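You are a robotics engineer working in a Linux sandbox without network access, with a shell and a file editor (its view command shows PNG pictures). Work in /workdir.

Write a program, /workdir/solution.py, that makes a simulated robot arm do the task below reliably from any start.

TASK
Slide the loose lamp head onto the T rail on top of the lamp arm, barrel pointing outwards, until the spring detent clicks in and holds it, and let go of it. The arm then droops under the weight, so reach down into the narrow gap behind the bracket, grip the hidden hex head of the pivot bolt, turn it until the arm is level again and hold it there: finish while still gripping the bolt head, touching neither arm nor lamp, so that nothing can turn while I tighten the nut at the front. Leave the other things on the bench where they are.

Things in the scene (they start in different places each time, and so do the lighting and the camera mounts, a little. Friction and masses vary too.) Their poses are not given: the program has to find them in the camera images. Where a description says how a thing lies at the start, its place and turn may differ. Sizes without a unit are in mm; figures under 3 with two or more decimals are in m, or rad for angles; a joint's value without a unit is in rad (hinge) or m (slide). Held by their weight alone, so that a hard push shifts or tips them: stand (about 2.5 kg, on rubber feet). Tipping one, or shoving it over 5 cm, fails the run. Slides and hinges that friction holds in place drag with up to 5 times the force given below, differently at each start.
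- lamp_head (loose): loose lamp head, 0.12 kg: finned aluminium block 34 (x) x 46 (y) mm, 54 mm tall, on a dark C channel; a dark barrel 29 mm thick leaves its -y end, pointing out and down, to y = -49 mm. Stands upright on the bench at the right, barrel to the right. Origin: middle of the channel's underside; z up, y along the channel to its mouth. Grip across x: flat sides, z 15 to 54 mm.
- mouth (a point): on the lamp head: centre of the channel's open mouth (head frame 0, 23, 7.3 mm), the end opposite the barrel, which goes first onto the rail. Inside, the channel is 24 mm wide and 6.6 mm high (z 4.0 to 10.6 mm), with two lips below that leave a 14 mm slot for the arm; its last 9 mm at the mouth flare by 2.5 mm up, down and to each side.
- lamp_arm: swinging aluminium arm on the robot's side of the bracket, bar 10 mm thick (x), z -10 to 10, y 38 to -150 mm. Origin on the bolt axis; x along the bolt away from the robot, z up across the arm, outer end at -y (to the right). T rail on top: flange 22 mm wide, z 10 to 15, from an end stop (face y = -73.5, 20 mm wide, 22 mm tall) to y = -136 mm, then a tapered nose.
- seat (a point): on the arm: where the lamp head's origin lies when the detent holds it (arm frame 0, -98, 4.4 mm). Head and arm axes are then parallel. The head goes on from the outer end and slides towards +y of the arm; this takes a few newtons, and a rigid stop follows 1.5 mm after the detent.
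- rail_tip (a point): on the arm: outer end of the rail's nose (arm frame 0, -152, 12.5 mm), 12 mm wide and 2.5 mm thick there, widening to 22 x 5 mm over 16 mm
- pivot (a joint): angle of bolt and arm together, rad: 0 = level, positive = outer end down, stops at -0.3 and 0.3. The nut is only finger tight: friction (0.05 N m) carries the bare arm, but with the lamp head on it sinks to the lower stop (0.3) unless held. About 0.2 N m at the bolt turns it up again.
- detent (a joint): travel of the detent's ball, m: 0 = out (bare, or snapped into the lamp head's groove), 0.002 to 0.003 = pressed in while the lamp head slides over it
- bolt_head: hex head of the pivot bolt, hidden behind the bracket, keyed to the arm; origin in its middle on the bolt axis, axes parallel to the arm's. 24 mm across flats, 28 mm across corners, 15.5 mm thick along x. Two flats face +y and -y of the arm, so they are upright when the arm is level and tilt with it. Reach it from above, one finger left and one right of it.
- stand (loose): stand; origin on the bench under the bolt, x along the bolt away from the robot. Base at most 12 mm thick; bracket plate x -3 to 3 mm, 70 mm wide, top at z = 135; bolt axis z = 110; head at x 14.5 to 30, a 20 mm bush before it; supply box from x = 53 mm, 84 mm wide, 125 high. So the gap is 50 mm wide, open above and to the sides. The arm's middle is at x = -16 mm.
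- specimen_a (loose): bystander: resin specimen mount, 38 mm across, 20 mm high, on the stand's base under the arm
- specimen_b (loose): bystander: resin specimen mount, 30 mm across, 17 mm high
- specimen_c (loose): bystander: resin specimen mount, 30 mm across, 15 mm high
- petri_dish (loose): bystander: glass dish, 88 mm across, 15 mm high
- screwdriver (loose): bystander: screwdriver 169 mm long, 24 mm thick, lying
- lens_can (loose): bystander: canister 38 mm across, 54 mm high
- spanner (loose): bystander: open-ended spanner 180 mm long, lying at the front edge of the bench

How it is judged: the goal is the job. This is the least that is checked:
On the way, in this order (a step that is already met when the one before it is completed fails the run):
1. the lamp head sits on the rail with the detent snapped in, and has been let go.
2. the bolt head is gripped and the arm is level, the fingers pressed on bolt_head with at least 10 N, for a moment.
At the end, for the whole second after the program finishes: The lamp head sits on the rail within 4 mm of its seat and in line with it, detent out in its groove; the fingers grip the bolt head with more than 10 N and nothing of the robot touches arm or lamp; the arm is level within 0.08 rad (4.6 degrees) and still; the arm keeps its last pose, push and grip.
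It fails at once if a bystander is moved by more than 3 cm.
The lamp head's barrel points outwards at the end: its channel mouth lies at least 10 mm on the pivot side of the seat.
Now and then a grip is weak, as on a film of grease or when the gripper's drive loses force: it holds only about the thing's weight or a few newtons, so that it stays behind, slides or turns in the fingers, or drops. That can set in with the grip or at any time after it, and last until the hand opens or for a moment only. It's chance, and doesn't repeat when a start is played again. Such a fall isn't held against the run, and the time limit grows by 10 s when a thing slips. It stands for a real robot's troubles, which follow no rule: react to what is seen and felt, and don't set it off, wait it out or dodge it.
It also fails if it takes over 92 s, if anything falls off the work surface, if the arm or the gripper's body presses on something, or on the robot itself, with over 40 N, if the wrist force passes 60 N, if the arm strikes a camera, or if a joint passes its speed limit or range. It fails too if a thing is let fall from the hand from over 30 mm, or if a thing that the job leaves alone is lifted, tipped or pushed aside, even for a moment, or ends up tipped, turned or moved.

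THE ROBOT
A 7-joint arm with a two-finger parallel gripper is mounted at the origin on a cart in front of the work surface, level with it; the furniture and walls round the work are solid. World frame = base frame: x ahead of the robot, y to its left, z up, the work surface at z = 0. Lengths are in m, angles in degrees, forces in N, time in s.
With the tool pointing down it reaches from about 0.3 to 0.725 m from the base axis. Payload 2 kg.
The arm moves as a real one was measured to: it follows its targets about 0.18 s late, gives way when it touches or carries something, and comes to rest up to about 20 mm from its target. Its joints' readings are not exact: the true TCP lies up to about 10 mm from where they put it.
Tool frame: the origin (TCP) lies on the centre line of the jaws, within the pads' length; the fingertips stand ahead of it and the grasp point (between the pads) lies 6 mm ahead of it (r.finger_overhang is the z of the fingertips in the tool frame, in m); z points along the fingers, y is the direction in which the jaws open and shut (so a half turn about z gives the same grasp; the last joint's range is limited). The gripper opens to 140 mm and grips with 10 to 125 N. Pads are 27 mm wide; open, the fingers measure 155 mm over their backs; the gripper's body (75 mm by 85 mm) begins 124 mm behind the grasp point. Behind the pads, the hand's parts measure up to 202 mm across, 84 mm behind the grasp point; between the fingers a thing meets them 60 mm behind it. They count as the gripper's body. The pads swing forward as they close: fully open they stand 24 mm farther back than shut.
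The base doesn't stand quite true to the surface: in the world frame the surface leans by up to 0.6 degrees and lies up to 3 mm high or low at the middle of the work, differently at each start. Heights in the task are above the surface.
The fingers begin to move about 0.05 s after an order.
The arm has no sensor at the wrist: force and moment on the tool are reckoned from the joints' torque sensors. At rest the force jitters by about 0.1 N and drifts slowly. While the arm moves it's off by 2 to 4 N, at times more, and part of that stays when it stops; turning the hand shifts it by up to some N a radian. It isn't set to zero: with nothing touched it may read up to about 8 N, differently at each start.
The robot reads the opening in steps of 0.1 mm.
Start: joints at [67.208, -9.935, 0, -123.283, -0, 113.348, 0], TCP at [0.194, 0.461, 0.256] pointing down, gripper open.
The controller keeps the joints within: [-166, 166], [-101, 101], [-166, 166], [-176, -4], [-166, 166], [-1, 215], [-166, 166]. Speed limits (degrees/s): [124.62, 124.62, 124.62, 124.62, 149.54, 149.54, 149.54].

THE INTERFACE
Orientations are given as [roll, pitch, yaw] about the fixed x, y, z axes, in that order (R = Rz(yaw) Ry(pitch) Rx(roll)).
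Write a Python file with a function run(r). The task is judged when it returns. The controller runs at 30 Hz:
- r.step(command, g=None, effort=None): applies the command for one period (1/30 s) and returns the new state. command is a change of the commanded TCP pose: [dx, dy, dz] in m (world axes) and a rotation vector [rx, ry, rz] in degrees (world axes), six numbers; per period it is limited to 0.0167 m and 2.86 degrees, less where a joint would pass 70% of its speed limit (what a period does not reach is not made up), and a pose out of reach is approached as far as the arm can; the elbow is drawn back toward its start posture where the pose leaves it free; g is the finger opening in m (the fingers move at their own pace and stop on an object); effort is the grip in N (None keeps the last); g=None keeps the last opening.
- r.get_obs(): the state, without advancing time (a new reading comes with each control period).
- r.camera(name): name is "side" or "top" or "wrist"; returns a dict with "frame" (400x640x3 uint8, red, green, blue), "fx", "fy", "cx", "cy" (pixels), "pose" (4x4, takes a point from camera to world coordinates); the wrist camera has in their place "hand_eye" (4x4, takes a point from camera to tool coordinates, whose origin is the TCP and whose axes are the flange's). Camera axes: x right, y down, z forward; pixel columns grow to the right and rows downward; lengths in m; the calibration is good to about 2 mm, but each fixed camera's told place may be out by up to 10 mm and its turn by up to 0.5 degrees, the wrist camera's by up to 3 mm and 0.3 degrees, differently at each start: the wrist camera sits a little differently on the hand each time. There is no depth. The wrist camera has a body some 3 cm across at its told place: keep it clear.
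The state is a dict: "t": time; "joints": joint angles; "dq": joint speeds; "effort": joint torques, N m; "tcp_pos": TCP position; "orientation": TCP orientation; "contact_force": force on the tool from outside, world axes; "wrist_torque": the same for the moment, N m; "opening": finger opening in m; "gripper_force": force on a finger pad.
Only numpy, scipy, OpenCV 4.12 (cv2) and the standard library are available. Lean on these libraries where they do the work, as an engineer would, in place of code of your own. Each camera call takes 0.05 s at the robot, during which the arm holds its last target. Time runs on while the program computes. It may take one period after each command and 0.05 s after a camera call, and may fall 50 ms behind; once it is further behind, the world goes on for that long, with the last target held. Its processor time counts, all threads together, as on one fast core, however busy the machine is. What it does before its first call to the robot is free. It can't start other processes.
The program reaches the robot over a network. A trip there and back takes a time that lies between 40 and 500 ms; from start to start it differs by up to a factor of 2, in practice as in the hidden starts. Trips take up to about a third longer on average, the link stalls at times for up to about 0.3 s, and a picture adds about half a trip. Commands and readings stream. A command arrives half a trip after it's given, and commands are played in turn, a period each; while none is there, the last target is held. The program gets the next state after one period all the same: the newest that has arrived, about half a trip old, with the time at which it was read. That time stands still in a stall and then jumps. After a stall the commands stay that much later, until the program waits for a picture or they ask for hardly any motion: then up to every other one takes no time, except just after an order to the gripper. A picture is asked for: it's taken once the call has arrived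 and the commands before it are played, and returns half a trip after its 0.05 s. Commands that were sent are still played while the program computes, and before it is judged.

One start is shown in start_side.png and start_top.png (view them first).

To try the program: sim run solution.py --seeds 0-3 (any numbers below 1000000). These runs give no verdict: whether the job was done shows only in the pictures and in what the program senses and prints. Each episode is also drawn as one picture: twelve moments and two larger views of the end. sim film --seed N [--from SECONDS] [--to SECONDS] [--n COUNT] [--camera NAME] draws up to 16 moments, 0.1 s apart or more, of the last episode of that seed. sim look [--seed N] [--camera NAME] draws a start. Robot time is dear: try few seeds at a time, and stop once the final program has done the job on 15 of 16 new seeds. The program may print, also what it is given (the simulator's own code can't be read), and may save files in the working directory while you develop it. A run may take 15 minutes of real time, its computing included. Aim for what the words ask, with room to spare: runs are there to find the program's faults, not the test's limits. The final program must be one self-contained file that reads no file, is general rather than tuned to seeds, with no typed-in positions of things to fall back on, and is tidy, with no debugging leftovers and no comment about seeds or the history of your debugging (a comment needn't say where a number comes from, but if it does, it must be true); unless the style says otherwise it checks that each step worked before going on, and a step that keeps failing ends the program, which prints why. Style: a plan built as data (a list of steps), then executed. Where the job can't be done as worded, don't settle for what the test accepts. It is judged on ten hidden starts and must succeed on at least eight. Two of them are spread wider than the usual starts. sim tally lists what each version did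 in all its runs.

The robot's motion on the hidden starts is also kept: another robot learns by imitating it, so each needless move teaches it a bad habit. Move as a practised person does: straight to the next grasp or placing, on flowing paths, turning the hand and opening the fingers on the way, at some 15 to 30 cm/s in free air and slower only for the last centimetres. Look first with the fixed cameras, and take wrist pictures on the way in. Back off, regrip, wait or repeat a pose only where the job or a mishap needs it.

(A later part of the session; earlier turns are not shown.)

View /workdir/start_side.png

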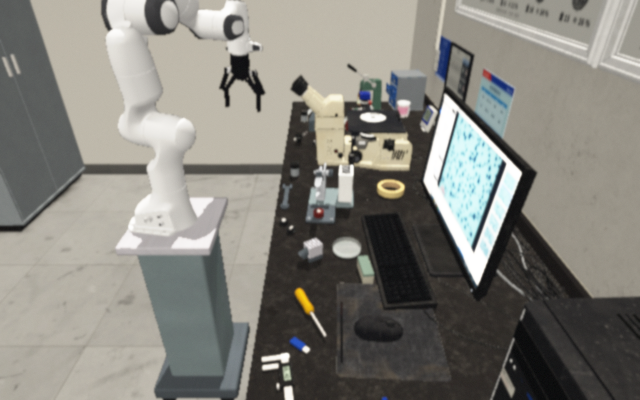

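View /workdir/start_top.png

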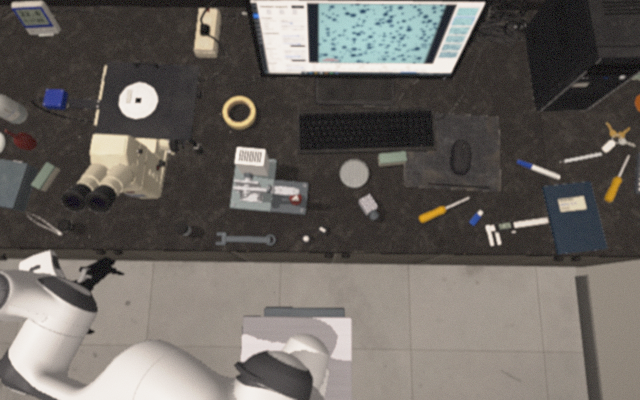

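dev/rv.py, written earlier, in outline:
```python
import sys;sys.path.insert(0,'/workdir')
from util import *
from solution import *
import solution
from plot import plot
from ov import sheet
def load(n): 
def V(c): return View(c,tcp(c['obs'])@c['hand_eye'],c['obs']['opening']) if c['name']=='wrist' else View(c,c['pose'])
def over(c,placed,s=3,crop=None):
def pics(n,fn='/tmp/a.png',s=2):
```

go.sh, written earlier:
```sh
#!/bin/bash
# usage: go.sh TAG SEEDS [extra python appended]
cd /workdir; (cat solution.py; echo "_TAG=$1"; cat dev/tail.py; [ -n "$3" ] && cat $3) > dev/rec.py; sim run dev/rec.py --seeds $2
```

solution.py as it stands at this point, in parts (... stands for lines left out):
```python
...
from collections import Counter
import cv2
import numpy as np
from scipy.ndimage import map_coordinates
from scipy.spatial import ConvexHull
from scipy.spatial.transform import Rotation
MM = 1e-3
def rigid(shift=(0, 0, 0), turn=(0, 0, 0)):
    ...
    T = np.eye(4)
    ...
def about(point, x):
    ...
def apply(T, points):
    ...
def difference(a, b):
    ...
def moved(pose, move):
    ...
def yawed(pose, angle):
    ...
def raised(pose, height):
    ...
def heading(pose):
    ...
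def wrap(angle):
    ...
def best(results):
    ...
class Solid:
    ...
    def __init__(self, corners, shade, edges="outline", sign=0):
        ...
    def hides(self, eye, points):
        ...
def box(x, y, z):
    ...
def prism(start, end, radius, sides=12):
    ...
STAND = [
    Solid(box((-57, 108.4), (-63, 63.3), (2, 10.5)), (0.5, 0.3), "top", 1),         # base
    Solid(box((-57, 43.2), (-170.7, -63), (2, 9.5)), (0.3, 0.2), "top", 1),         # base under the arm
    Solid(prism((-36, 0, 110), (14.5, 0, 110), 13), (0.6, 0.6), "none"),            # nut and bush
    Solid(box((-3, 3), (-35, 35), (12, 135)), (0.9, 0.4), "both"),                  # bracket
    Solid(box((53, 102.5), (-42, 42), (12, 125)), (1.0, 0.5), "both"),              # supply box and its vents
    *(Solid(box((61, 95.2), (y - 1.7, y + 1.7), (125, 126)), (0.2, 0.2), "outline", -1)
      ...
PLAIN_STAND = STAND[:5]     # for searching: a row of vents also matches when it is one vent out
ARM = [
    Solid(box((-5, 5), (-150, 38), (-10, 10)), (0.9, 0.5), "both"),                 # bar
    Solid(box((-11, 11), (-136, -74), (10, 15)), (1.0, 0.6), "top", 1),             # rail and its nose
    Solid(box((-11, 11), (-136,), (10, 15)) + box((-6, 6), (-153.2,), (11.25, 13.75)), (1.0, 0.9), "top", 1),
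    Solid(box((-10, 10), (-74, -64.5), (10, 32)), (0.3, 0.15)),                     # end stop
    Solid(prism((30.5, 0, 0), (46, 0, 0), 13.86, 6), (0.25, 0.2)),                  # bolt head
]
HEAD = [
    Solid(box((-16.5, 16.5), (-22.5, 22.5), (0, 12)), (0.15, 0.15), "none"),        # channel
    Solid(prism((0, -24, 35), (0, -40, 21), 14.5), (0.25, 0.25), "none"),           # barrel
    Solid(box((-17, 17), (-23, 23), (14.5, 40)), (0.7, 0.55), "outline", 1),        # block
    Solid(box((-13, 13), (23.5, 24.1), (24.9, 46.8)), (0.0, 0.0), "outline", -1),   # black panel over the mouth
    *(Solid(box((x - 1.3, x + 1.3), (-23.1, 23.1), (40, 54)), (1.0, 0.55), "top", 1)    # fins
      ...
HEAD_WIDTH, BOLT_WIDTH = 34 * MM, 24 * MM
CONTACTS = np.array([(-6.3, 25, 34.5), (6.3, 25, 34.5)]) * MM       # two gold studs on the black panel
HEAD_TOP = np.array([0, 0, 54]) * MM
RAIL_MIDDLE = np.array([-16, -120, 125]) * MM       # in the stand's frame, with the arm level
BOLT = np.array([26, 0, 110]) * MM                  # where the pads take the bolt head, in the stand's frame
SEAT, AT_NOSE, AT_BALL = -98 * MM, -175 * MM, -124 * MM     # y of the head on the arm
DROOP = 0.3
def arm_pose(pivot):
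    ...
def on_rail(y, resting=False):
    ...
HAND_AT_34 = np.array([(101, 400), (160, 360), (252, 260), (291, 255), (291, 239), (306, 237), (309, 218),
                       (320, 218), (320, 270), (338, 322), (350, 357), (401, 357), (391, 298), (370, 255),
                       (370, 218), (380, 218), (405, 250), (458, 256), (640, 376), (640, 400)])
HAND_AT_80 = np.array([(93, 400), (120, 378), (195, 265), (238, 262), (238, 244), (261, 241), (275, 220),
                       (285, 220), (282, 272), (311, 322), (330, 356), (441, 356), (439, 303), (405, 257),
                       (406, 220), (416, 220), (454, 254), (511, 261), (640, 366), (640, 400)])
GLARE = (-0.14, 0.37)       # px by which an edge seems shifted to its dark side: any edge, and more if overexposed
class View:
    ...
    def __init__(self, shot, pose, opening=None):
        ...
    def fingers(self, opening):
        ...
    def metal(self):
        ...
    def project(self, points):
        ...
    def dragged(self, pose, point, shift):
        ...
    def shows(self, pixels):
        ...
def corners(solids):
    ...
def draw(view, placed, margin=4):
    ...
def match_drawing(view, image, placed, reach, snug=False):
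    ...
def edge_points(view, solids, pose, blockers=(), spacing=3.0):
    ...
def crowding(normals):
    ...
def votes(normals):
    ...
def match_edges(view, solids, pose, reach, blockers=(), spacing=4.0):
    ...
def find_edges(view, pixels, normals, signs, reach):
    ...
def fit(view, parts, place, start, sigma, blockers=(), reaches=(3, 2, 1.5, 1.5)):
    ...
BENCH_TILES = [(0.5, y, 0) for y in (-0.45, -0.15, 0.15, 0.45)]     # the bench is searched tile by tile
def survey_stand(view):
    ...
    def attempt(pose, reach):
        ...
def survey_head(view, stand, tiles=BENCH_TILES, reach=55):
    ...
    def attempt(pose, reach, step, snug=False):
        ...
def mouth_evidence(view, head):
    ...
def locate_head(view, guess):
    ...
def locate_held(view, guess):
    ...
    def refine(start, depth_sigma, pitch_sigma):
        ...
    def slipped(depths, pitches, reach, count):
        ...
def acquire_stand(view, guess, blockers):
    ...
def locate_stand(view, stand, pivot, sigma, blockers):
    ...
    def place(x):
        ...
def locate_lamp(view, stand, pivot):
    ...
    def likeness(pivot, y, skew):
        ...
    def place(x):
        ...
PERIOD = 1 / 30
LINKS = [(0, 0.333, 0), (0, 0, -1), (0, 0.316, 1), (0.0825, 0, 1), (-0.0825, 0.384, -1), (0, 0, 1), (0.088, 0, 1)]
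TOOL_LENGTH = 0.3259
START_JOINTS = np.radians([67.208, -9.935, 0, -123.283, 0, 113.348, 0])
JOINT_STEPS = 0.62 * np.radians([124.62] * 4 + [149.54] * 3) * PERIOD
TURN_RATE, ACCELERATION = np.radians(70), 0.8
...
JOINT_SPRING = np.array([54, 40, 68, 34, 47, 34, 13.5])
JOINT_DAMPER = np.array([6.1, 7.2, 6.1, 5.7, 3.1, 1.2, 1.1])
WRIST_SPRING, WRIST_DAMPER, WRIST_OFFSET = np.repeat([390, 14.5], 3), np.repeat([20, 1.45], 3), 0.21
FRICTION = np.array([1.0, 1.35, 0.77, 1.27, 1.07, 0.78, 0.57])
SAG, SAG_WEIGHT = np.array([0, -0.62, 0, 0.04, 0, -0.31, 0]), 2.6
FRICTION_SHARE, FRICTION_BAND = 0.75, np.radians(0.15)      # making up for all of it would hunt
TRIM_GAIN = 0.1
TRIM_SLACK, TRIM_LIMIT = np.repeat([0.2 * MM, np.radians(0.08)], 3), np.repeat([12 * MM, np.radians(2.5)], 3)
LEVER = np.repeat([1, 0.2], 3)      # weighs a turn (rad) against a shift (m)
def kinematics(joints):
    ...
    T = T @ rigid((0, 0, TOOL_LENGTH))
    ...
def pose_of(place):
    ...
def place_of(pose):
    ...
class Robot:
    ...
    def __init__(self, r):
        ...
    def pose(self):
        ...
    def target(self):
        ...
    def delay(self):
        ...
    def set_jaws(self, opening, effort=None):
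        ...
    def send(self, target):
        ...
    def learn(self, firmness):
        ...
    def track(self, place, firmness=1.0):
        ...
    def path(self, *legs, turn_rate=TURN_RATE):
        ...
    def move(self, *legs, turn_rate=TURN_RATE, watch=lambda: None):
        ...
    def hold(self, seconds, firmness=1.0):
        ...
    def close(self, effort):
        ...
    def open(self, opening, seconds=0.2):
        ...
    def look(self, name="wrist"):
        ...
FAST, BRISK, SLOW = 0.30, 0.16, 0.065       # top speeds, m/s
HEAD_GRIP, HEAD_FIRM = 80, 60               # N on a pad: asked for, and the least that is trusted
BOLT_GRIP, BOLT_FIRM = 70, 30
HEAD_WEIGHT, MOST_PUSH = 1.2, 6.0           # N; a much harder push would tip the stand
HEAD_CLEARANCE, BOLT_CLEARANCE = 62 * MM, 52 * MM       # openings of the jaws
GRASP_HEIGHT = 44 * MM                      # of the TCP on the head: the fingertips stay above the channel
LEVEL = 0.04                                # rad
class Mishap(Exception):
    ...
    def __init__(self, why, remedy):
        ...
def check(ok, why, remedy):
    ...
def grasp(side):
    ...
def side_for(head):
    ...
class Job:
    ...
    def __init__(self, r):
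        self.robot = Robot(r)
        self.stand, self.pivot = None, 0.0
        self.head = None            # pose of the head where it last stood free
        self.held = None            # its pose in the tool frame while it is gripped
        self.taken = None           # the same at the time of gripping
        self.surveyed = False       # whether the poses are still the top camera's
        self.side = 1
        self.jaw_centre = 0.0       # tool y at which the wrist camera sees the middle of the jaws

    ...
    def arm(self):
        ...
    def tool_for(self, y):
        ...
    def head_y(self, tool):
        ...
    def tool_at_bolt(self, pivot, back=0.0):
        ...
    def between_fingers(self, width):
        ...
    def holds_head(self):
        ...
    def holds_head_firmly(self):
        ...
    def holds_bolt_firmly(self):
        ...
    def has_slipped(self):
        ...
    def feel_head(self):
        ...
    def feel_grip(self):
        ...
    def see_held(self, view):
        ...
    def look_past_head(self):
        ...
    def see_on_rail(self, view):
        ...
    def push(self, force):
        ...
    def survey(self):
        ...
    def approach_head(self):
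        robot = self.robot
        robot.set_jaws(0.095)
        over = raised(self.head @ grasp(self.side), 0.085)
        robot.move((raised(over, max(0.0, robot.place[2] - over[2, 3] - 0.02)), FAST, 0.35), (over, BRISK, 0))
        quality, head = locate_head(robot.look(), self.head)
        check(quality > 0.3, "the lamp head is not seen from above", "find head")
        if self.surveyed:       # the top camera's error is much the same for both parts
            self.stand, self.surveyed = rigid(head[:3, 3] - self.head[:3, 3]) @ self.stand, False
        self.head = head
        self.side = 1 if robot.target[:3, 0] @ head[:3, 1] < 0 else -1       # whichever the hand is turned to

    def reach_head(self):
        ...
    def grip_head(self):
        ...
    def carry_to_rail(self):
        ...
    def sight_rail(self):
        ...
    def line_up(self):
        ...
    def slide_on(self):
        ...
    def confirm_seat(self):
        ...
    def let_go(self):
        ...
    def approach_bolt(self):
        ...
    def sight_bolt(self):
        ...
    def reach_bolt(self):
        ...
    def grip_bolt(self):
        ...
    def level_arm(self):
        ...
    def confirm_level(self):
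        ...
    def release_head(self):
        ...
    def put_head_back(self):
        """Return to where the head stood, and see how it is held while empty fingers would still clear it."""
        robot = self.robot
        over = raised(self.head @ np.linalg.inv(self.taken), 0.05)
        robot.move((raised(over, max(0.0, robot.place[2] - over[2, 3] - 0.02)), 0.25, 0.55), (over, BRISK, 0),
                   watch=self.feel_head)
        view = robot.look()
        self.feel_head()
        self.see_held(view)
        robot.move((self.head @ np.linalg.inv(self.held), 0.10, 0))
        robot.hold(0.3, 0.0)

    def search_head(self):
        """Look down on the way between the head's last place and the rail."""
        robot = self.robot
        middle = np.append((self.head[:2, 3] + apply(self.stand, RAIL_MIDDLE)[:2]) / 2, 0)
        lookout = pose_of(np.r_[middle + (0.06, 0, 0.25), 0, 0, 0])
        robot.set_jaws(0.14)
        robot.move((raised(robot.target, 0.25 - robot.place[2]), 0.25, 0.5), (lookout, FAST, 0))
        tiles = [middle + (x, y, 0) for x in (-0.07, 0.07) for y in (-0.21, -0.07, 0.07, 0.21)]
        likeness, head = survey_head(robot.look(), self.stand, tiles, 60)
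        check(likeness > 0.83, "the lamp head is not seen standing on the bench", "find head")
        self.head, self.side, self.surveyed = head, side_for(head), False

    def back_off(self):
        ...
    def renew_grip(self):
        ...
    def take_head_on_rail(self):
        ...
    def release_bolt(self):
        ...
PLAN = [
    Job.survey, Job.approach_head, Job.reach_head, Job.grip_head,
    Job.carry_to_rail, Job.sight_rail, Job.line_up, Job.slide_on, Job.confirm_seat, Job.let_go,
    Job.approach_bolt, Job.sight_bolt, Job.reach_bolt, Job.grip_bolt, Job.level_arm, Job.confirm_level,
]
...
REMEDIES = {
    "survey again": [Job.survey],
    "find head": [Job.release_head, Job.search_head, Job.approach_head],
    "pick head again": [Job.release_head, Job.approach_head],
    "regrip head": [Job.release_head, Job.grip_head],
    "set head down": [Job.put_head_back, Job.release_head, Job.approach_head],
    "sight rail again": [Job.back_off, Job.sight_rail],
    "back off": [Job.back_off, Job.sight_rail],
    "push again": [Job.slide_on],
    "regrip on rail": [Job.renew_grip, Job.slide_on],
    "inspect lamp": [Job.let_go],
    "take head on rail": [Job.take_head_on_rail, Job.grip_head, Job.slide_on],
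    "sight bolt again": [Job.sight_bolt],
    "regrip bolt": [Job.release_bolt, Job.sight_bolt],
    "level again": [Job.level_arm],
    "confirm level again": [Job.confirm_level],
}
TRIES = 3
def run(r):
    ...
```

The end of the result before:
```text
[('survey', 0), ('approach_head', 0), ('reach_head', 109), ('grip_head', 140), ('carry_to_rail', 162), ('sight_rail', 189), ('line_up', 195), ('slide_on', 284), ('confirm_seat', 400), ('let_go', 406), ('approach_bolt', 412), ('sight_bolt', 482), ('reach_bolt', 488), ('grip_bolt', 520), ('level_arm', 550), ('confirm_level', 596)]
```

```bash
cd /workdir && python3 - <<'E'
exec(open('dev/ed.py').read())
rep("""        self.head = None            # pose of the head where it last stood free
""","""        self.head = None            # pose of the head where it was last seen free
        self.home = None            # the same, but on the bench
""")
rep("        self.head = head\n        self.side = 1 if","        self.head = self.home = head\n        self.side = 1 if")
rep("""        over = raised(self.head @ np.linalg.inv(self.taken), 0.05)""","""        self.head = self.home
        over = raised(self.head @ np.linalg.inv(self.taken), 0.05)""")
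save()
E
(cat dev/f1.py; echo "FAULTS=[('carry_to_rail',1,2,.045,18),('carry_to_rail',2,24,'weak',0),('carry_to_rail',3,20,.0345,5),('slide_on',1,45,.036,999),('level_arm',1,25,'weak',0)]") > dev/fx.py; dev/go.sh 5 4 dev/fx.py
```

```text
seed 4: ran (33.82 s, 1.57 s of it while the program computed)
  peaks (forces smoothed over 0.04 s; joint_speed as a share of its limit): {'wrist_N': 7.2, 'joint_speed': 0.48}
  printed:
          survey_stand (0.9133, <[550.8 153.6  -0. ] [ 0.  0. -8.]>)
          survey_head (0.9748, <[ 507.2 -258.5   -0. ] [0. 0. 0.]>)
          locate_head (0.5588, <[ 518.4 -264.4    2.9] [ 0.   0.5 -4.4]>)
      7.5 grip_head open 32.2 gf 81 F [ 1.8  5.1 -3.2] held [ 0.97 -0.   41.74] on arm <[  30.2 -414.2 -110. ] [0.1 0.6 3.7]>
    >>> fault ('carry_to_rail', 1, 2, 0.045, 18)
    carry_to_rail: the lamp head has left the fingers; remedy: find head.
          survey_head (0.8471, <[ 515.6 -272.2   -0. ] [0. 0. 0.]>)
     12.4 search_head open 139.9 gf 0 F [-2.8  4.6 -1.1] 
          locate_head (0.5867, <[ 518.  -266.     1.4] [-0.2 -0.2 -3.9]>)
     17.7 grip_head open 32.1 gf 81 F [ 3.4  5.6 -1.9] held [-0.46 -0.   43.2 ] on arm <[  29.9 -415.8 -111.5] [-0.4 -0.1  4.2]>
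    >>> fault ('carry_to_rail', 2, 24, 'weak', 0)
    carry_to_rail: the grip on the lamp head has weakened; remedy: set head down.
          locate_held (0.5761, <[ 515.6 -269.8   47.2] [-0.7  0.4 -3.9]>)
          locate_head (0.6632, <[ 516.5 -265.3    3.9] [-0.   0.  -2.8]>)
     25.0 grip_head open 32.2 gf 81 F [ 1.2  4.9 -1.8] held [ 0.38 -0.   40.04] on arm <[  28.9 -415.3 -109. ] [-0.   0.1  4.9]>
    >>> fault ('carry_to_rail', 3, 20, 0.0345, 5)
    carry_to_rail: the lamp head has left the fingers; remedy: find head.
          survey_head (0.7559, <[520.8 -95.9  -0. ] [  0.   0. -40.]>)
     30.0 search_head open 139.9 gf 0 F [-3.6  3.7 -1.9] 
    search_head: the lamp head is not seen standing on the bench; remedy: find head.
          survey_head (0.7547, <[521.9 -94.8  -0. ] [  0.   0. -40.]>)
     32.0 search_head open 139.9 gf 0 F [-3.7  3.4 -1.4] 
    Giving up in search_head: the lamp head is not seen standing on the bench, and 'find head' has not helped.
    /workdir/dev/data/run_5_2102.pkl trip 0.32
seed 4 drawn, picture: /workdir/pics/film_15_4.png
1 run
```

```bash
cd /workdir && python3 - <<'E'
import sys;sys.path.insert(0,'dev')
from rv import *
L,P,E=load('5_')
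print(E)
ims=[]
for c in P:
    if c['step']=='search_head': ims.append(c['frame'][...,::-1].copy())
sheet(ims[:2],'/tmp/a.png',2)
np.set_printoptions(precision=1,suppress=True,linewidth=200)
n=[e[1] for e in E if e[0]=='carry_to_rail']
for k in (0,2):
  for i in range(n[k],n[k]+60,2):
    l=L[i];s=l['s']
    print(i-n[k],l['step'],'%.2f'%s['t'],'%.1f %.0f'%(s['opening']*1e3,s['gripper_force']),(tcp(s)[:3,3]*1e3),l['place'][:3]*1e3//1,s['contact_force'])
E
```

View /tmp/a.png

```text
[('survey', 0), ('approach_head', 0), ('reach_head', 130), ('grip_head', 162), ('carry_to_rail', 181), ('release_head', 216), ('search_head', 228), ('approach_head', 310), ('reach_head', 386), ('grip_head', 418), ('carry_to_rail', 438), ('put_head_back', 463), ('release_head', 529), ('approach_head', 541), ('reach_head', 571), ('grip_head', 603), ('carry_to_rail', 622), ('release_head', 661), ('search_head', 673), ('release_head', 755), ('search_head', 767)]
0 carry_to_rail 7.56 32.2 81 [ 518.8 -263.3   44.4] [ 518. -265.   47.] [ 2.2  5.3 -2.4]
2 carry_to_rail 7.62 32.0 81 [ 518.7 -262.9   44.1] [ 518. -265.   50.] [ 2.5  4.7 -2. ]
4 carry_to_rail 7.69 32.0 81 [ 518.8 -262.8   44. ] [ 518. -265.   57.] [ 1.9  4.7 -0.1]
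6 carry_to_rail 7.76 32.0 81 [ 518.9 -262.9   44.1] [ 518. -265.   66.] [2.4 5.2 0.2]
8 carry_to_rail 7.83 32.0 81 [ 519.  -262.9   44.1] [ 518. -265.   78.] [2.8 5.  0.1]
10 carry_to_rail 7.89 32.0 81 [ 519.1 -262.9   44.1] [ 518. -263.   91.] [3.  5.3 0.1]
12 carry_to_rail 7.96 32.0 81 [ 519.2 -262.9   44.1] [ 518. -258.  105.] [2.6 5.7 0.1]
14 carry_to_rail 8.03 32.0 81 [ 519.5 -262.8   44.5] [ 518. -251.  119.] [ 3.5  5.4 -2.2]
16 carry_to_rail 8.09 32.0 81 [ 520.5 -263.    46.9] [ 518. -241.  132.] [ 2.2  4.7 -2.9]
18 carry_to_rail 8.16 32.0 81 [ 520.7 -263.5   52.8] [ 518. -230.  143.] [ 3.   5.7 -3.5]
20 carry_to_rail 8.22 32.0 81 [ 521.  -264.1   62.8] [ 518. -217.  152.] [ 3.4  5.8 -2.7]
22 carry_to_rail 8.29 32.0 81 [ 521.8 -264.    76.1] [ 518. -203.  158.] [ 2.9  4.3 -2.3]
24 carry_to_rail 8.36 32.0 81 [ 522.5 -262.5   91.8] [ 518. -187.  161.] [ 3.1  3.9 -2.4]
26 carry_to_rail 8.43 32.0 81 [ 522.8 -258.7  108.5] [ 518. -171.  164.] [ 2.2  4.7 -1.3]
28 carry_to_rail 8.48 32.0 81 [ 522.6 -253.1  123.1] [ 517. -155.  167.] [ 3.1  4.7 -0.8]
30 carry_to_rail 8.56 32.0 81 [ 522.6 -243.   141.2] [ 517. -138.  170.] [ 2.2  3.  -0.5]
32 carry_to_rail 8.62 32.0 81 [ 522.7 -231.   154.8] [ 517. -123.  172.] [2.4 3.  0.2]
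34 carry_to_rail 8.69 22.7 0 [ 522.5 -216.5  165.3] [ 517. -108.  175.] [2.9 3.6 1. ]
36 release_head 8.76 6.0 0 [ 522.2 -200.4  172. ] [ 517. -108.  175.] [3.5 4.7 0.1]
38 release_head 8.82 0.0 0 [ 521.8 -183.3  175.2] [ 517. -108.  175.] [ 1.9  3.6 -0.6]
40 release_head 8.89 0.0 0 [ 521.2 -165.7  176.3] [ 517. -108.  175.] [ 3.3  5.1 -0.3]
42 release_head 8.96 0.0 0 [ 520.6 -148.2  176.8] [ 517. -108.  175.] [ 3.5  5.4 -1.3]
44 release_head 9.03 0.0 0 [ 520.3 -131.3  177.5] [ 517. -108.  175.] [ 2.8  4.7 -1.6]
46 release_head 9.09 0.0 0 [ 520.2 -115.3  178.9] [ 517. -108.  175.] [ 3.2  4.9 -1.1]
48 search_head 9.16 14.0 0 [ 519.9 -101.8  180.5] [ 517. -108.  177.] [ 2.7  8.3 -0.6]
50 search_head 9.22 28.6 0 [519.8 -95.9 181.2] [ 517. -108.  182.] [3.4 7.6 0.4]
52 search_head 9.29 47.3 0 [519.2 -95.3 180.9] [ 517. -108.  190.] [ 3.   4.4 -1.3]
54 search_head 9.36 61.2 0 [518.2 -97.2 180.3] [ 517. -108.  200.] [ 2.4  5.1 -0.8]
56 search_head 9.43 62.0 0 [517.4 -99.3 179.9] [ 517. -108.  211.] [ 2.5  5.4 -0.5]
58 search_head 9.49 62.0 0 [ 516.9 -100.9  179.7] [ 517. -108.  222.] [ 3.   4.8 -0.5]
0 carry_to_rail 25.04 32.2 81 [ 516.9 -264.9   43.8] [ 516. -266.   48.] [ 2.   5.3 -1.7]
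2 carry_to_rail 25.12 32.2 81 [ 516.6 -264.7   43.5] [ 516. -266.   51.] [ 2.8  5.2 -2.4]
4 carry_to_rail 25.18 32.2 81 [ 516.4 -264.7   43.4] [ 516. -266.   58.] [ 3.1  5.5 -2.5]
6 carry_to_rail 25.25 32.2 81 [ 516.4 -264.7   43.4] [ 516. -266.   67.] [ 2.7  5.3 -2.5]
8 carry_to_rail 25.32 32.2 81 [ 516.4 -264.7   43.4] [ 516. -266.   79.] [ 2.6  5.2 -2.6]
10 carry_to_rail 25.38 32.2 81 [ 516.4 -264.7   43.4] [ 516. -263.   92.] [ 2.6  5.1 -2.4]
12 carry_to_rail 25.44 32.2 81 [ 516.4 -264.7   43.4] [ 516. -259.  106.] [ 2.7  5.1 -2.4]
14 carry_to_rail 25.52 32.2 81 [ 516.5 -264.7   43.6] [ 516. -252.  120.] [ 2.7  5.  -3.5]
16 carry_to_rail 25.58 32.2 81 [ 517.1 -265.1   45.4] [ 516. -242.  133.] [ 2.9  6.1 -3.8]
18 carry_to_rail 25.64 32.2 81 [ 517.3 -265.2   49.7] [ 516. -231.  144.] [ 2.7  6.1 -4.3]
20 carry_to_rail 25.72 32.0 81 [ 517.6 -265.4   59.8] [ 516. -218.  152.] [ 2.4  5.2 -5.2]
22 carry_to_rail 25.78 32.0 81 [ 518.4 -265.6   72.8] [ 516. -203.  158.] [ 2.9  5.2 -3.9]
24 carry_to_rail 25.85 32.0 81 [ 519.1 -264.5   88.4] [ 516. -188.  161.] [ 3.4  4.2 -3.1]
26 carry_to_rail 25.92 32.0 81 [ 519.5 -261.   105.3] [ 516. -171.  163.] [ 2.5  3.8 -2.5]
28 carry_to_rail 25.98 32.0 81 [ 519.5 -254.6  122.1] [ 516. -155.  166.] [ 1.5  4.1 -2.1]
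30 carry_to_rail 26.05 32.0 81 [ 519.7 -245.2  138.1] [ 516. -139.  169.] [ 2.9  4.  -1.9]
32 carry_to_rail 26.12 32.0 81 [ 520.1 -233.   151.9] [ 516. -123.  172.] [ 2.1  4.2 -0.5]
34 carry_to_rail 26.18 32.0 81 [ 520.4 -218.4  162.8] [ 516. -108.  174.] [ 3.2  3.1 -0.7]
36 carry_to_rail 26.25 32.0 81 [ 520.6 -202.2  170.2] [516. -95. 176.] [ 3.1  4.5 -0.1]
38 carry_to_rail 26.32 20.4 0 [ 520.5 -185.   173.9] [516. -83. 178.] [ 2.3  4.9 -0.3]
40 release_head 26.38 3.8 0 [ 520.1 -167.4  175.3] [516. -83. 178.] [ 1.4  4.8 -1. ]
42 release_head 26.45 0.0 0 [ 519.8 -150.   175.8] [516. -83. 178.] [ 2.7  5.6 -1. ]
44 release_head 26.52 0.0 0 [ 519.6 -133.2  176.4] [516. -83. 178.] [ 2.2  4.7 -1. ]
46 release_head 26.58 0.0 0 [ 519.5 -117.4  177.5] [516. -83. 178.] [ 2.8  4.9 -0.9]
48 release_head 26.65 0.0 0 [ 519.5 -102.8  179.1] [516. -83. 178.] [ 2.4  5.  -2. ]
50 release_head 26.72 0.0 0 [519.5 -89.6 181. ] [516. -83. 178.] [ 2.4  4.7 -0.2]
52 search_head 26.78 14.0 0 [519.3 -79.  182.8] [516. -83. 180.] [ 2.9  7.1 -0.2]
54 search_head 26.85 30.7 0 [518.9 -74.3 183.3] [516. -83. 185.] [ 2.5  6.6 -1.1]
56 search_head 26.92 47.3 0 [518.3 -74.3 182.9] [516. -83. 193.] [ 3.   6.1 -1.7]
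58 search_head 26.98 61.2 0 [517.4 -75.9 182.2] [516. -83. 203.] [ 2.4  5.  -0.6]
```

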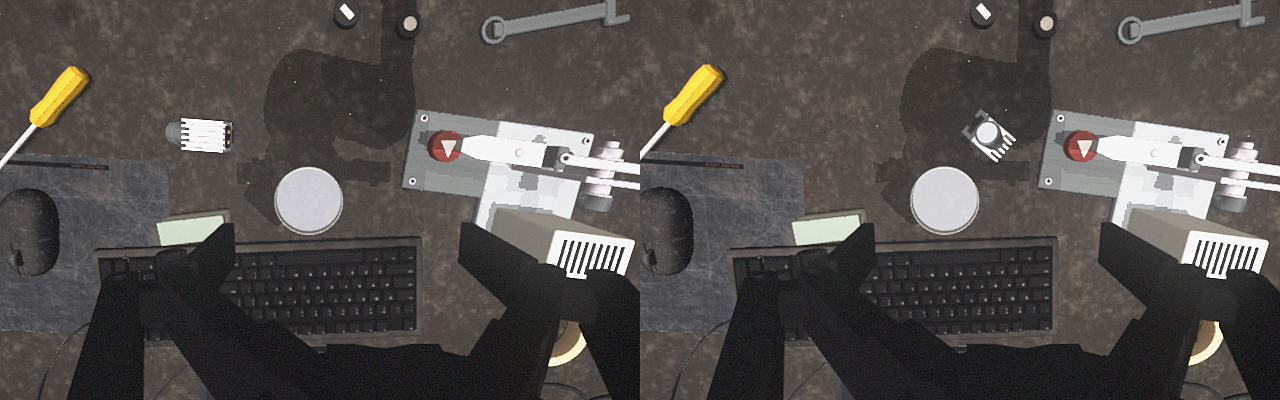

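```bash
cd /workdir && sed -i 's/check(likeness > 0.83, /check(likeness > 0.78, /' solution.py && (cat dev/f1.py; echo "FAULTS=[('slide_on',1,45,.036,999),('level_arm',1,25,'weak',0)]") > dev/fx.py; dev/go.sh 6 5 dev/fx.py
```

```text
seed 5: ran (36.92 s, 2.89 s of it while the program computed)
  peaks (forces smoothed over 0.04 s; joint_speed as a share of its limit): {'wrist_N': 5.49, 'joint_speed': 0.41}
  printed:
          survey_stand (0.9184, <[566.4 194.2  -0. ] [ 0.  0. -4.]>)
          survey_head (0.979, <[ 481.8 -285.9   -0. ] [ 0.  0. 40.]>)
          locate_head (0.6439, <[ 487.6 -289.3   -1.3] [-0.3  0.2 34.6]>)
      7.8 grip_head open 32.1 gf 81 F [ 4.3 -6.7 -1.9] held [ 0.92 -0.   41.7 ] on arm <[ -34.  -484.2 -110. ] [-0.2  0.2 38.5]>
          locate_held (0.8003, <[540.1 -13.3 142.3] [ 0.4 -0.  -3.6]>)
          acquire_stand (<[577.9 192.1  -0.4] [-0.6 -0.9 -4.4]>, 0.05)
          locate_stand ((0.7784, 0.818), <[577.8 192.   -0. ] [-0.2 -1.5 -4.4]>, 0.03042)
     10.7 sight_rail open 32.1 gf 81 F [ 4.2 -8.8 -1.7] held [ 0.96  0.18 40.04] on arm <[  -2.2 -206.9   38.6] [-1.2  1.5  0.7]>
          locate_held (0.7633, <[542.7   1.4 108.4] [ 1.1 -1.  -4.2]>)
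          locate_stand ((0.7973, 0.7553), <[577.4 194.4   1. ] [-0.1 -1.6 -4.2]>, 0.02966)
     12.7 line_up open 32.1 gf 81 F [ 3.2 -8.7 -1.6] held [ 0.82  0.43 39.51] on arm <[  -1.3 -195.     3.7] [-0.5  0.6 -0. ]>
    >>> fault ('slide_on', 1, 45, 0.036, 999)
          locate_held (0.1531, <[548.8 103.1 114.3] [ 3.3 -1.8 -4.1]>)
          locate_stand ((0.7638, 0.5523), <[577.3 192.6   2.5] [-0.3 -1.4 -4.5]>, 0.01586)
     17.1 confirm_seat open 32.0 gf 81 F [ 2.7 -8.4 -0.5] held [ 0.82  0.43 39.51] on arm <[  1.2 -96.1   2.7] [ 1.  -0.3  0. ]>
    confirm_seat: the lamp head is not seen in the fingers; remedy: back off.
          locate_held (0.2491, <[539.4  15.6 114.9] [-2.6 -1.5 -4.5]>)
     21.3 sight_rail open 32.0 gf 81 F [ 4.4 -9.2 -0.1] held [ 0.82  0.43 39.51] on arm <[  -0.3 -212.3   33.5] [-0.1 -0.2 -0.1]>
    sight_rail: the lamp head has slipped in the fingers; remedy: set head down.
          locate_held (0.02369, <[ 482.3 -293.8   47.3] [-0.4  0.9 34.8]>)
          locate_head (0.02753, <[ 485.9 -342.6   -1.5] [ -0.4  -0.1 133.9]>)
    approach_head: the lamp head is not seen from above; remedy: find head.
          survey_head (0.765, <[533.7  -7.    0. ] [  0.   0. -10.]>)
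     30.8 search_head open 139.9 gf 0 F [ 3.6 -3.7 -1. ] 
    search_head: the lamp head is not seen standing on the bench; remedy: find head.
          survey_head (0.7348, <[534.4  -6.9   0. ] [  0.   0. -10.]>)
     32.9 search_head open 139.9 gf 0 F [ 4.1 -4.2 -1.3] 
    search_head: the lamp head is not seen standing on the bench; remedy: find head.
          survey_head (0.7484, <[533.9  -6.8   0. ] [  0.   0. -10.]>)
     35.0 search_head open 139.9 gf 0 F [ 3.5 -3.6 -1. ] 
    Giving up in search_head: the lamp head is not seen standing on the bench, and 'find head' has not helped.
    /workdir/dev/data/run_6_0727.pkl trip 0.40
seed 5 drawn, picture: /workdir/pics/film_16_5.png
1 run
```

```bash
cd /workdir && python3 - <<'E'
import sys;sys.path.insert(0,'dev')
from rv import *
L,P,E=load('6_')
ims=[c['frame'][...,::-1].copy() for c in P if c['step'] in('line_up','confirm_seat','sight_rail','search_head')]
sheet(ims[1:5],'/tmp/a.png',2)
E
sim film --seed 5 --from 14 --to 21 --n 12 --camera side
```

View /tmp/a.png

```text
picture: /workdir/pics/part_2_5.png
```

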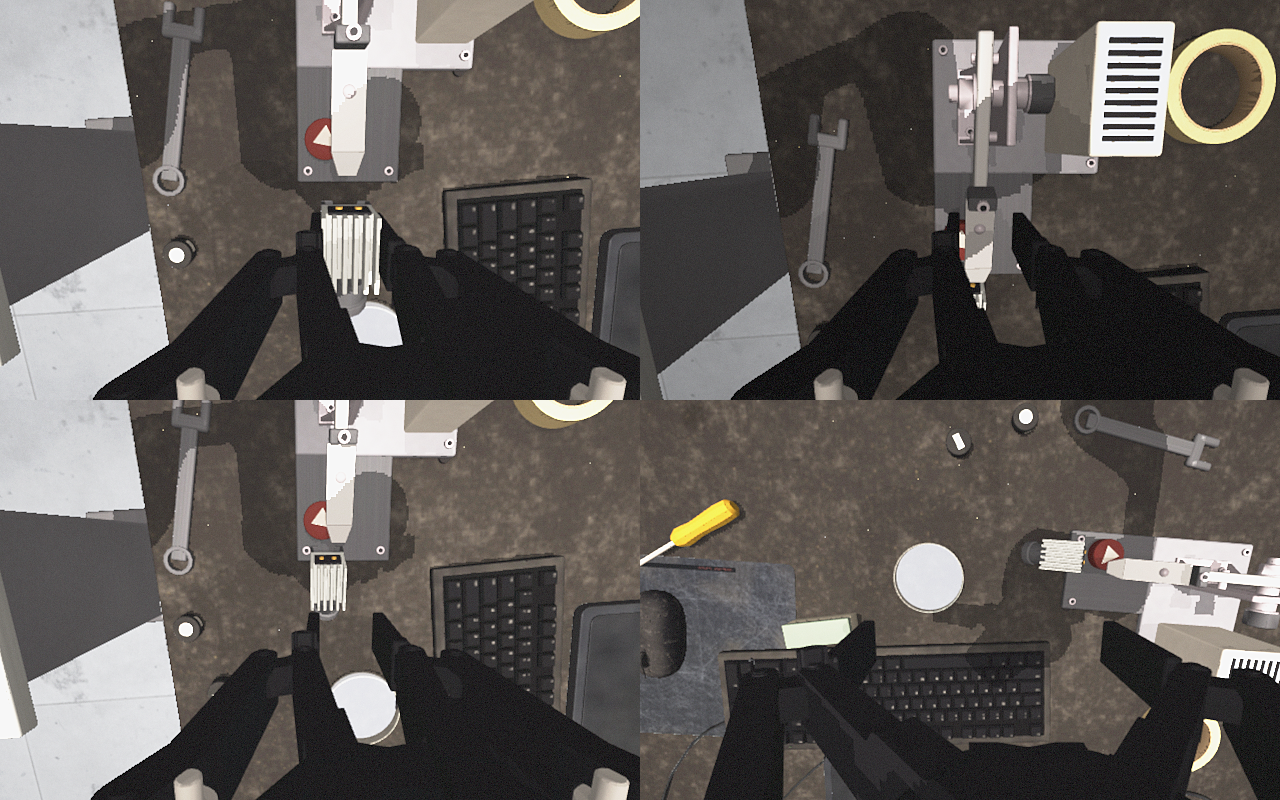

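```bash
cd /workdir && dev/go.sh 7 100-105 2>&1 | cut -c1-170
```

```text
seed 100: ran (26.3 s, 1.13 s of it while the program computed)
  peaks (forces smoothed over 0.04 s; joint_speed as a share of its limit): {'wrist_N': 6.82, 'joint_speed': 0.63}
  printed:
          survey_stand (0.8918, <[565.3 163.7  -0. ] [ 0.  0. -6.]>)
          survey_head (0.9758, <[ 485.9 -231.    -0. ] [ 0.  0. 50.]>)
          locate_head (0.7069, <[ 495.  -223.1    2.2] [-0.3  0.7 49.8]>)
      7.5 grip_head open 32.0 gf 81 F [-0.9 -0.9 -3.3] held [ 0.61 -0.   41.95] on arm <[ -21.1 -400.1 -110. ] [-0.1  0.7 56. ]>
          locate_held (0.7655, <[535.3 -31.  146.2] [ 0.2 -0.1 -5.8]>)
          acquire_stand (<[580.4 171.3  -1.9] [-1.2 -0.7 -8.7]>, -0.075)
          locate_stand ((0.8163, 0.8375), <[580.2 171.3  -1.5] [-0.7 -1.2 -8.5]>, -0.08409)
      9.9 sight_rail open 32.0 gf 81 F [ 0.4  2.2 -2.7] held [ 1.21  1.11 41.04] on arm <[   4.9 -210.6   18.1] [5.7 1.1 2.8]>
          locate_held (0.7196, <[530.2 -11.1 131.2] [-5.7 -0.4 -8.7]>)
          locate_stand ((0.8167, 0.8421), <[581.4 171.7  -0.4] [-0.8 -1.5 -8.6]>, -0.08919)
     11.9 line_up open 32.0 gf 81 F [ 1.   2.7 -3.9] held [ 1.16  1.23 40.93] on arm <[  -3.9 -190.9    3.1] [ 0.1  0.7 -0. ]>
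          locate_held (0.7252, <[547.8  80.7 125.2] [-6.5 -1.1 -8.6]>)
          locate_stand ((0.7461, 0.7023), <[580.8 173.    2.2] [-0.8 -1.5 -8.6]>, -0.07351)
     16.4 confirm_seat open 32.0 gf 81 F [ 0.4  2.2 -1.5] held [ 1.58  1.24 40.81] on arm <[  0.4 -98.2   5.2] [-1.6 -0.1  0.1]>
          locate_lamp ((0.7916, 0.6871, 0.7494), <[581.5 174.5   2. ] [-0.6 -1.4 -8.9]>, 0.2768, -0.09981)
     20.0 sight_bolt open 52.0 gf 0 F [-0.2 -2.3 -0.8] 
     22.1 grip_bolt open 21.2 gf 70 F [-1.  -2.2 -0.8] 
          locate_lamp ((0.8716, 0.6271, 0.765), <[580.7 175.8   2.3] [-0.6 -1.3 -8.8]>, 0.003075, -0.1005)
     24.5 confirm_level open 21.2 gf 70 F [-0.7 -2.2 -1.8] 
    Done: the lamp head is seated and the arm is held +0.2 degrees from level.
    /workdir/dev/data/run_7_6349.pkl trip 0.41
seed 101: ran (26.27 s, 1.12 s of it while the program computed)
  peaks (forces smoothed over 0.04 s; joint_speed as a share of its limit): {'wrist_N': 8.85, 'joint_speed': 0.46}
  printed:
          survey_stand (0.9181, <[516.  164.4  -0. ] [0. 0. 2.]>)
          survey_head (0.9769, <[ 492.5 -408.8   -0. ] [ 0.  0. 70.]>)
          locate_head (0.6313, <[ 495.3 -411.9    2.6] [ 0. -0. 66.]>)
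      8.0 grip_head open 32.0 gf 81 F [ 8.4 -6.1 -2.4] held [-0.04 -0.   41.75] on arm <[ -26.9 -571.  -110. ] [ 0.2 -0.5 64.5]>
          locate_held (0.6359, <[508.1 -49.7 145.4] [-1.4  0.6  2. ]>)
          acquire_stand (<[525.3 158.1  -2.5] [-1.1 -1.7  1.3]>, -0.025)
          locate_stand ((0.7888, 0.8018), <[525.3 158.2  -2.2] [-1.  -1.9  1.3]>, -0.007408)
     11.2 sight_rail open 32.0 gf 81 F [  6.8 -11.5  -3. ] held [ 0.08  0.6  40.14] on arm <[  -1.1 -210.4   32.8] [0.1 2.5 0.8]>
          locate_held (0.6635, <[507.1 -29.9 117.4] [-1.5 -1.3  1. ]>)
          locate_stand ((0.7872, 0.7635), <[525.4 160.1  -1.4] [-1.  -1.9  1.3]>, -0.01106)
     12.9 line_up open 32.0 gf 81 F [  7.4 -10.7  -1.7] held [-0.03  1.01 39.59] on arm <[  -2.8 -191.7    3.8] [ 0.2  0.7 -0.3]>
          locate_held (0.6129, <[507.   64.7 117. ] [-1.7 -2.1  1.6]>)
          locate_stand ((0.7691, 0.725), <[526.  160.6   0.7] [-1.1 -1.9  1.2]>, 0.006759)
     17.2 confirm_seat open 32.0 gf 81 F [  7.9 -12.   -1.4] held [-0.08  1.09 39.41] on arm <[ -1.  -97.6   5.8] [-1.  -0.1  0.4]>
          locate_lamp ((0.9016, 0.6714, 0.6189), <[528.2 161.1   1.1] [-0.8 -2.4  0.8]>, 0.259, -0.09948)
     20.5 sight_bolt open 52.0 gf 0 F [ 6.2 -5.  -0.5] 
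     22.5 grip_bolt open 21.1 gf 70 F [ 6.5 -5.6  1. ] 
          locate_lamp ((0.8368, 0.6439, 0.6941), <[526.8 163.7   1.5] [-0.7 -2.1  1.1]>, 0.0175, -0.1003)
     24.6 confirm_level open 21.1 gf 70 F [ 7.2 -4.7 -0.7] 
    Done: the lamp head is seated and the arm is held +1.0 degrees from level.
    /workdir/dev/data/run_7_9229.pkl trip 0.26
seed 102: ran (36.78 s, 1.23 s of it while the program computed)
  peaks (forces smoothed over 0.04 s; joint_speed as a share of its limit): {'wrist_N': 11.83, 'joint_speed': 0.5}
  printed:
          survey_stand (0.8965, <[573.1 147.   -0. ] [ 0.  0. -4.]>)
          survey_head (0.9451, <[ 529.1 -209.    -0. ] [  0.   0. 180.]>)
          locate_head (0.6658, <[ 521.6 -221.6   -3.4] [  -0.1   -0.3 -175.1]>)
      7.6 grip_head open 32.2 gf 80 F [ 2.9 -1.9 -1.9] held [-1.35 -0.   42.02] on arm <[  -3.8 -358.3 -110. ] [  -0.3    0.1 -171.4]>
    carry_to_rail: the grip on the lamp head has weakened; remedy: set head down.
          locate_held (0.7225, <[ 520.9 -224.4   43. ] [  -0.3   -3.8 -174.7]>)
          locate_head (0.7068, <[ 519.7 -223.    -4.4] [  -0.2   -0.5 -175.2]>)
     15.4 grip_head open 32.5 gf 78 F [ 1.9 -2.1 -1. ] held [ 0.2  -0.   38.81] on arm <[  -5.4 -359.9 -111. ] [  -0.5   -0.3 -171. ]>
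          locate_held (0.7387, <[535.4 -74.1 139.4] [ 0.8 -0.1 -3.6]>)
          acquire_stand (<[570.3 134.6  -3.7] [-0.7 -1.2 -3.9]>, 0.05)
          locate_stand ((0.8317, 0.7409), <[570.3 134.6  -3.6] [-0.5 -1.5 -3.9]>, 0.04474)
     20.9 sight_rail open 32.5 gf 78 F [ 2.9 -1.9 -1.9] held [ 1.11  1.11 36.55] on arm <[  -0.9 -210.2   41.2] [-1.3  1.5  0.3]>
          locate_held (0.7717, <[535.8 -54.1 103.8] [ 1.7 -1.2 -3.7]>)
          locate_stand ((0.8691, 0.7894), <[570.1 136.   -2.6] [-0.5 -1.5 -3.8]>, 0.03704)
     23.0 line_up open 32.5 gf 78 F [ 4.2 -0.9 -1.5] held [ 0.88  1.37 35.46] on arm <[  -2.6 -192.8    2.6] [0.1 0.4 0.1]>
          locate_held (0.6744, <[544.9  40.6 111.5] [ 1.1 -1.8 -3.7]>)
          locate_stand ((0.7386, 0.7667), <[570.5 136.   -0.3] [-0.5 -1.5 -4.1]>, 0.05638)
     27.6 confirm_seat open 32.5 gf 78 F [ 2.9 -3.4 -0.7] held [ 1.12  1.34 35.02] on arm <[  0.4 -97.7   7. ] [-1.6 -0.2  0.4]>
          locate_lamp ((0.8698, 0.6111, 0.6803), <[569.2 133.3   0.2] [-0.2 -1.6 -4.2]>, 0.02916, -0.098)
     31.1 sight_bolt open 52.0 gf 0 F [ 2.4 -3.1 -0.5] 
     33.2 grip_bolt open 21.5 gf 69 F [ 2.1 -1.6  1.2] 
          locate_lamp ((0.8217, 0.5834, 0.7064), <[568.5 133.9   0.4] [-0.2 -1.5 -4. ]>, 0.009762, -0.09888)
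     35.0 confirm_level open 21.5 gf 69 F [ 3.4 -2.6 -0.7] 
    Done: the lamp head is seated and the arm is held +0.6 degrees from level.
    /workdir/dev/data/run_7_0333.pkl trip 0.44
seed 103: ran (27.38 s, 1.17 s of it while the program computed)
  peaks (forces smoothed over 0.04 s; joint_speed as a share of its limit): {'wrist_N': 7.82, 'joint_speed': 0.49}
  printed:
          survey_stand (0.9182, <[490.7 254.8  -0. ] [0. 0. 6.]>)
          survey_head (0.9799, <[ 493.4 -293.1   -0. ] [  -0.   -0. -160.]>)
          locate_head (0.8447, <[ 495.6 -317.     2. ] [  -0.1   -0.5 -163.3]>)
      7.3 grip_head open 31.8 gf 81 F [-4.1 -0.3  2. ] held [ 1.04 -0.   41.87] on arm <[ -37.6 -544.9 -110. ] [  -0.    -0.2 -168.7]>
          locate_held (0.7662, <[502.4  20.4 143.1] [   0.4   -1.5 -109.6]>)
          acquire_stand (<[503.2 233.5  -3.2] [-0.7 -1.5  5.6]>, -0.075)
          locate_stand ((0.7525, 0.5824), <[503.3 233.4  -3. ] [-0.6 -1.7  5.5]>, -0.07273)
     10.4 sight_rail open 31.8 gf 81 F [-2.5 -1.9  1.9] held [ 2.31 -0.48 41.69] on arm <[  -1.  -215.6   18.5] [   1.8    4.4 -115. ]>
          locate_held (0.8051, <[500.2  32.7 129.3] [-4.5 -1.4  4.9]>)
          locate_stand ((0.7728, 0.6923), <[501.3 236.   -2.6] [-0.4 -1.8  5.6]>, -0.0678)
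     14.1 line_up open 31.8 gf 81 F [0.2 0.2 2.4] held [ 2.4  -0.62 41.58] on arm <[  -0.8 -204.3    6.9] [-0.2  0.6 -0.6]>
          locate_held (0.7161, <[491.7 138.8 120.8] [-4.  -2.1  5.5]>)
          locate_stand ((0.8305, 0.5745), <[501.2 236.7  -0.7] [-0.2 -1.8  5.5]>, -0.04436)
     18.9 confirm_seat open 31.8 gf 81 F [1.2 0.  4.1] held [ 2.51 -0.79 41.98] on arm <[  0.9 -97.7   7.2] [-1.2 -0.1  0.1]>
          locate_lamp ((0.7627, 0.5694, 0.8529), <[502.6 235.6   1. ] [-0.4 -2.1  5.3]>, -0.06058, -0.09778)
     22.2 sight_bolt open 52.0 gf 0 F [-1.9 -2.4  3.4] 
     24.2 grip_bolt open 21.4 gf 69 F [-2.5 -1.8  5.3] 
          locate_lamp ((0.825, 0.5556, 0.8398), <[501.4 236.9   0.8] [-0.3 -1.9  5.5]>, -0.01335, -0.09839)
     25.7 confirm_level open 21.4 gf 68 F [-2.  -0.9  3.5] 
    Done: the lamp head is seated and the arm is held -0.8 degrees from level.
    /workdir/dev/data/run_7_2858.pkl trip 0.27
seed 104: ran (25.44 s, 1.1 s of it while the program computed)
  peaks (forces smoothed over 0.04 s; joint_speed as a share of its limit): {'wrist_N': 7.24, 'joint_speed': 0.44}
  printed:
          survey_stand (0.9443, <[544.2 161.2  -0. ] [ 0.  0. -8.]>)
          survey_head (0.967, <[ 497.7 -296.6   -0. ] [ 0.  0. 10.]>)
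          locate_head (0.5917, <[ 509.3 -307.4    1.4] [-0.1  0.  12.8]>)
      7.4 grip_head open 32.0 gf 81 F [-3.1 -1.9  0.4] held [ 1.01 -0.   41.63] on arm <[  34.4 -459.6 -110. ] [ 0.1  0.1 20.5]>
          locate_held (0.6567, <[509.4 -51.3 144.1] [ 0.   0.1 -7.7]>)
          acquire_stand (<[563.5 149.8   0.5] [-0.7 -1.1 -7. ]>, 0)
          locate_stand ((0.8228, 0.7453), <[563.3 149.7   0.9] [-0.6 -1.2 -7. ]>, 0.004863)
     10.1 sight_rail open 32.0 gf 81 F [-3.2 -2.1  0.7] held [ 0.76  1.55 40.42] on arm <[ -10.  -207.2   32.8] [ 0.3  1.4 -0.7]>
          locate_held (0.6537, <[520.3 -35.8 114.1] [-0.2 -0.7 -6.8]>)
          locate_stand ((0.7906, 0.8081), <[563.3 151.4   2.2] [-0.4 -1.3 -6.9]>, -0.00336)
     11.8 line_up open 32.0 gf 81 F [-4.  -0.5  0.9] held [ 0.69  1.75 40.26] on arm <[  -1.6 -191.7    0.5] [0.4 0.5 0.1]>
          locate_held (0.5437, <[533.5  57.8 118.9] [-1.1 -1.4 -6.9]>)
          locate_stand ((0.831, 0.6452), <[563.5 151.9   3.6] [-0.5 -1.3 -7.1]>, 0.009335)
     16.2 confirm_seat open 32.0 gf 81 F [-3.5 -1.8  1.6] held [ 1.1   1.71 40.37] on arm <[  0.5 -97.9   5.9] [-1.1 -0.2  0.2]>
          locate_lamp ((0.7895, 0.61, 0.7137), <[564.9 151.6   4. ] [-0.2 -1.4 -7.2]>, 0.2763, -0.09947)
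     19.5 sight_bolt open 52.0 gf 0 F [-1.3 -3.7  1.2] 
     21.5 grip_bolt open 21.1 gf 70 F [-2.8 -3.7  2.9] 
          locate_lamp ((0.6901, 0.6799, 0.737), <[564.2 153.8   4.8] [ 0.  -1.3 -6.9]>, 0.008895, -0.1001)
     23.7 confirm_level open 21.1 gf 70 F [-1.2 -2.6  2.5] 
    Done: the lamp head is seated and the arm is held +0.5 degrees from level.
    /workdir/dev/data/run_7_7892.pkl trip 0.29
seed 105: ran (29.98 s, 1.32 s of it while the program computed)
  peaks (forces smoothed over 0.04 s; joint_speed as a share of its limit): {'wrist_N': 7.96, 'joint_speed': 0.54}
  printed:
          survey_stand (0.9157, <[552.7 169.5  -0. ] [0. 0. 0.]>)
          survey_head (0.9765, <[ 504.7 -295.5   -0. ] [  -0.   -0. -170.]>)
          locate_head (0.6698, <[ 495.9 -312.9    4.2] [   0.1   -0.1 -166.6]>)
      7.3 grip_head open 32.0 gf 81 F [-2.1 -0.1  0.5] held [-1.66 -0.   42.12] on arm <[ -31.5 -464.9 -110. ] [   0.3    0.4 -166.6]>
          locate_held (0.7377, <[530.2 -55.2 147.1] [1.7 0.1 1.1]>)
          acquire_stand (<[550.  150.5   2.2] [-1.1 -0.8 -0.2]>, -0.025)
          locate_stand ((0.8126, 0.7713), <[549.9 150.5   2.6] [-0.7 -1.1 -0.2]>, -0.04107)
     12.9 sight_rail open 32.1 gf 81 F [ 1.8 -8.5 -0.2] held [-4.2  -1.73 39.95] on arm <[  -0.3 -208.7   23.6] [4.8 1.2 1.2]>
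          locate_held (0.7716, <[528.5 -37.5 127.8] [-3.5 -0.6 -0.3]>)
          locate_stand ((0.7619, 0.7883), <[551.1 150.6   2.9] [-0.8 -1.3 -0.2]>, -0.0437)
     14.5 line_up open 32.1 gf 81 F [ 0.8 -6.6  0.5] held [-4.15 -1.42 38.98] on arm <[  -3.2 -190.1    4.5] [-0.3  0.7 -0.1]>
          locate_held (0.6417, <[532.   55.4 124.6] [-4.  -1.5 -0.1]>)
          locate_stand ((0.7828, 0.6158), <[551.3 151.8   5. ] [-0.8 -1.2 -0.3]>, -0.02435)
     18.8 confirm_seat open 32.1 gf 81 F [ 1.  -7.7  1.9] held [-3.62 -1.49 38.93] on arm <[ -0.4 -98.4   6.2] [-1.7 -0.4  0.3]>
          locate_lamp ((0.8864, 0.6245, 0.6731), <[548.1 152.1   5.6] [-0.8 -1.4 -0.6]>, 0.2637, -0.09955)
     22.1 sight_bolt open 52.0 gf 0 F [ 4.6 -3.1  2.1] 
     24.3 grip_bolt open 21.2 gf 70 F [ 3.4 -4.1  3.2] 
          locate_lamp ((0.8581, 0.731, 0.5105), <[547.  154.5   6. ] [-0.6 -1.2 -0.3]>, 0.05008, -0.0977)
     26.6 confirm_level open 21.2 gf 70 F [ 4.6 -2.7  1.5] 
    confirm_level: the arm is not level; remedy: level again.
          locate_lamp ((0.7342, 0.6595, 0.6193), <[547.4 154.5   6.3] [-0.5 -1.3 -0.3]>, -0.02516, -0.09956)
     28.3 confirm_level open 21.2 gf 70 F [ 4.  -1.6  1.1] 
    Done: the lamp head is seated and the arm is held -1.4 degrees from level.
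    /workdir/dev/data/run_7_9625.pkl trip 0.27
seed 100 drawn, picture: /workdir/pics/film_22_100.png
seed 101 drawn, picture: /workdir/pics/film_22_101.png
seed 102 drawn, picture: /workdir/pics/film_22_102.png
seed 103 drawn, picture: /workdir/pics/film_22_103.png
seed 104 drawn, picture: /workdir/pics/film_22_104.png
seed 105 drawn, picture: /workdir/pics/film_22_105.png
6 run
```

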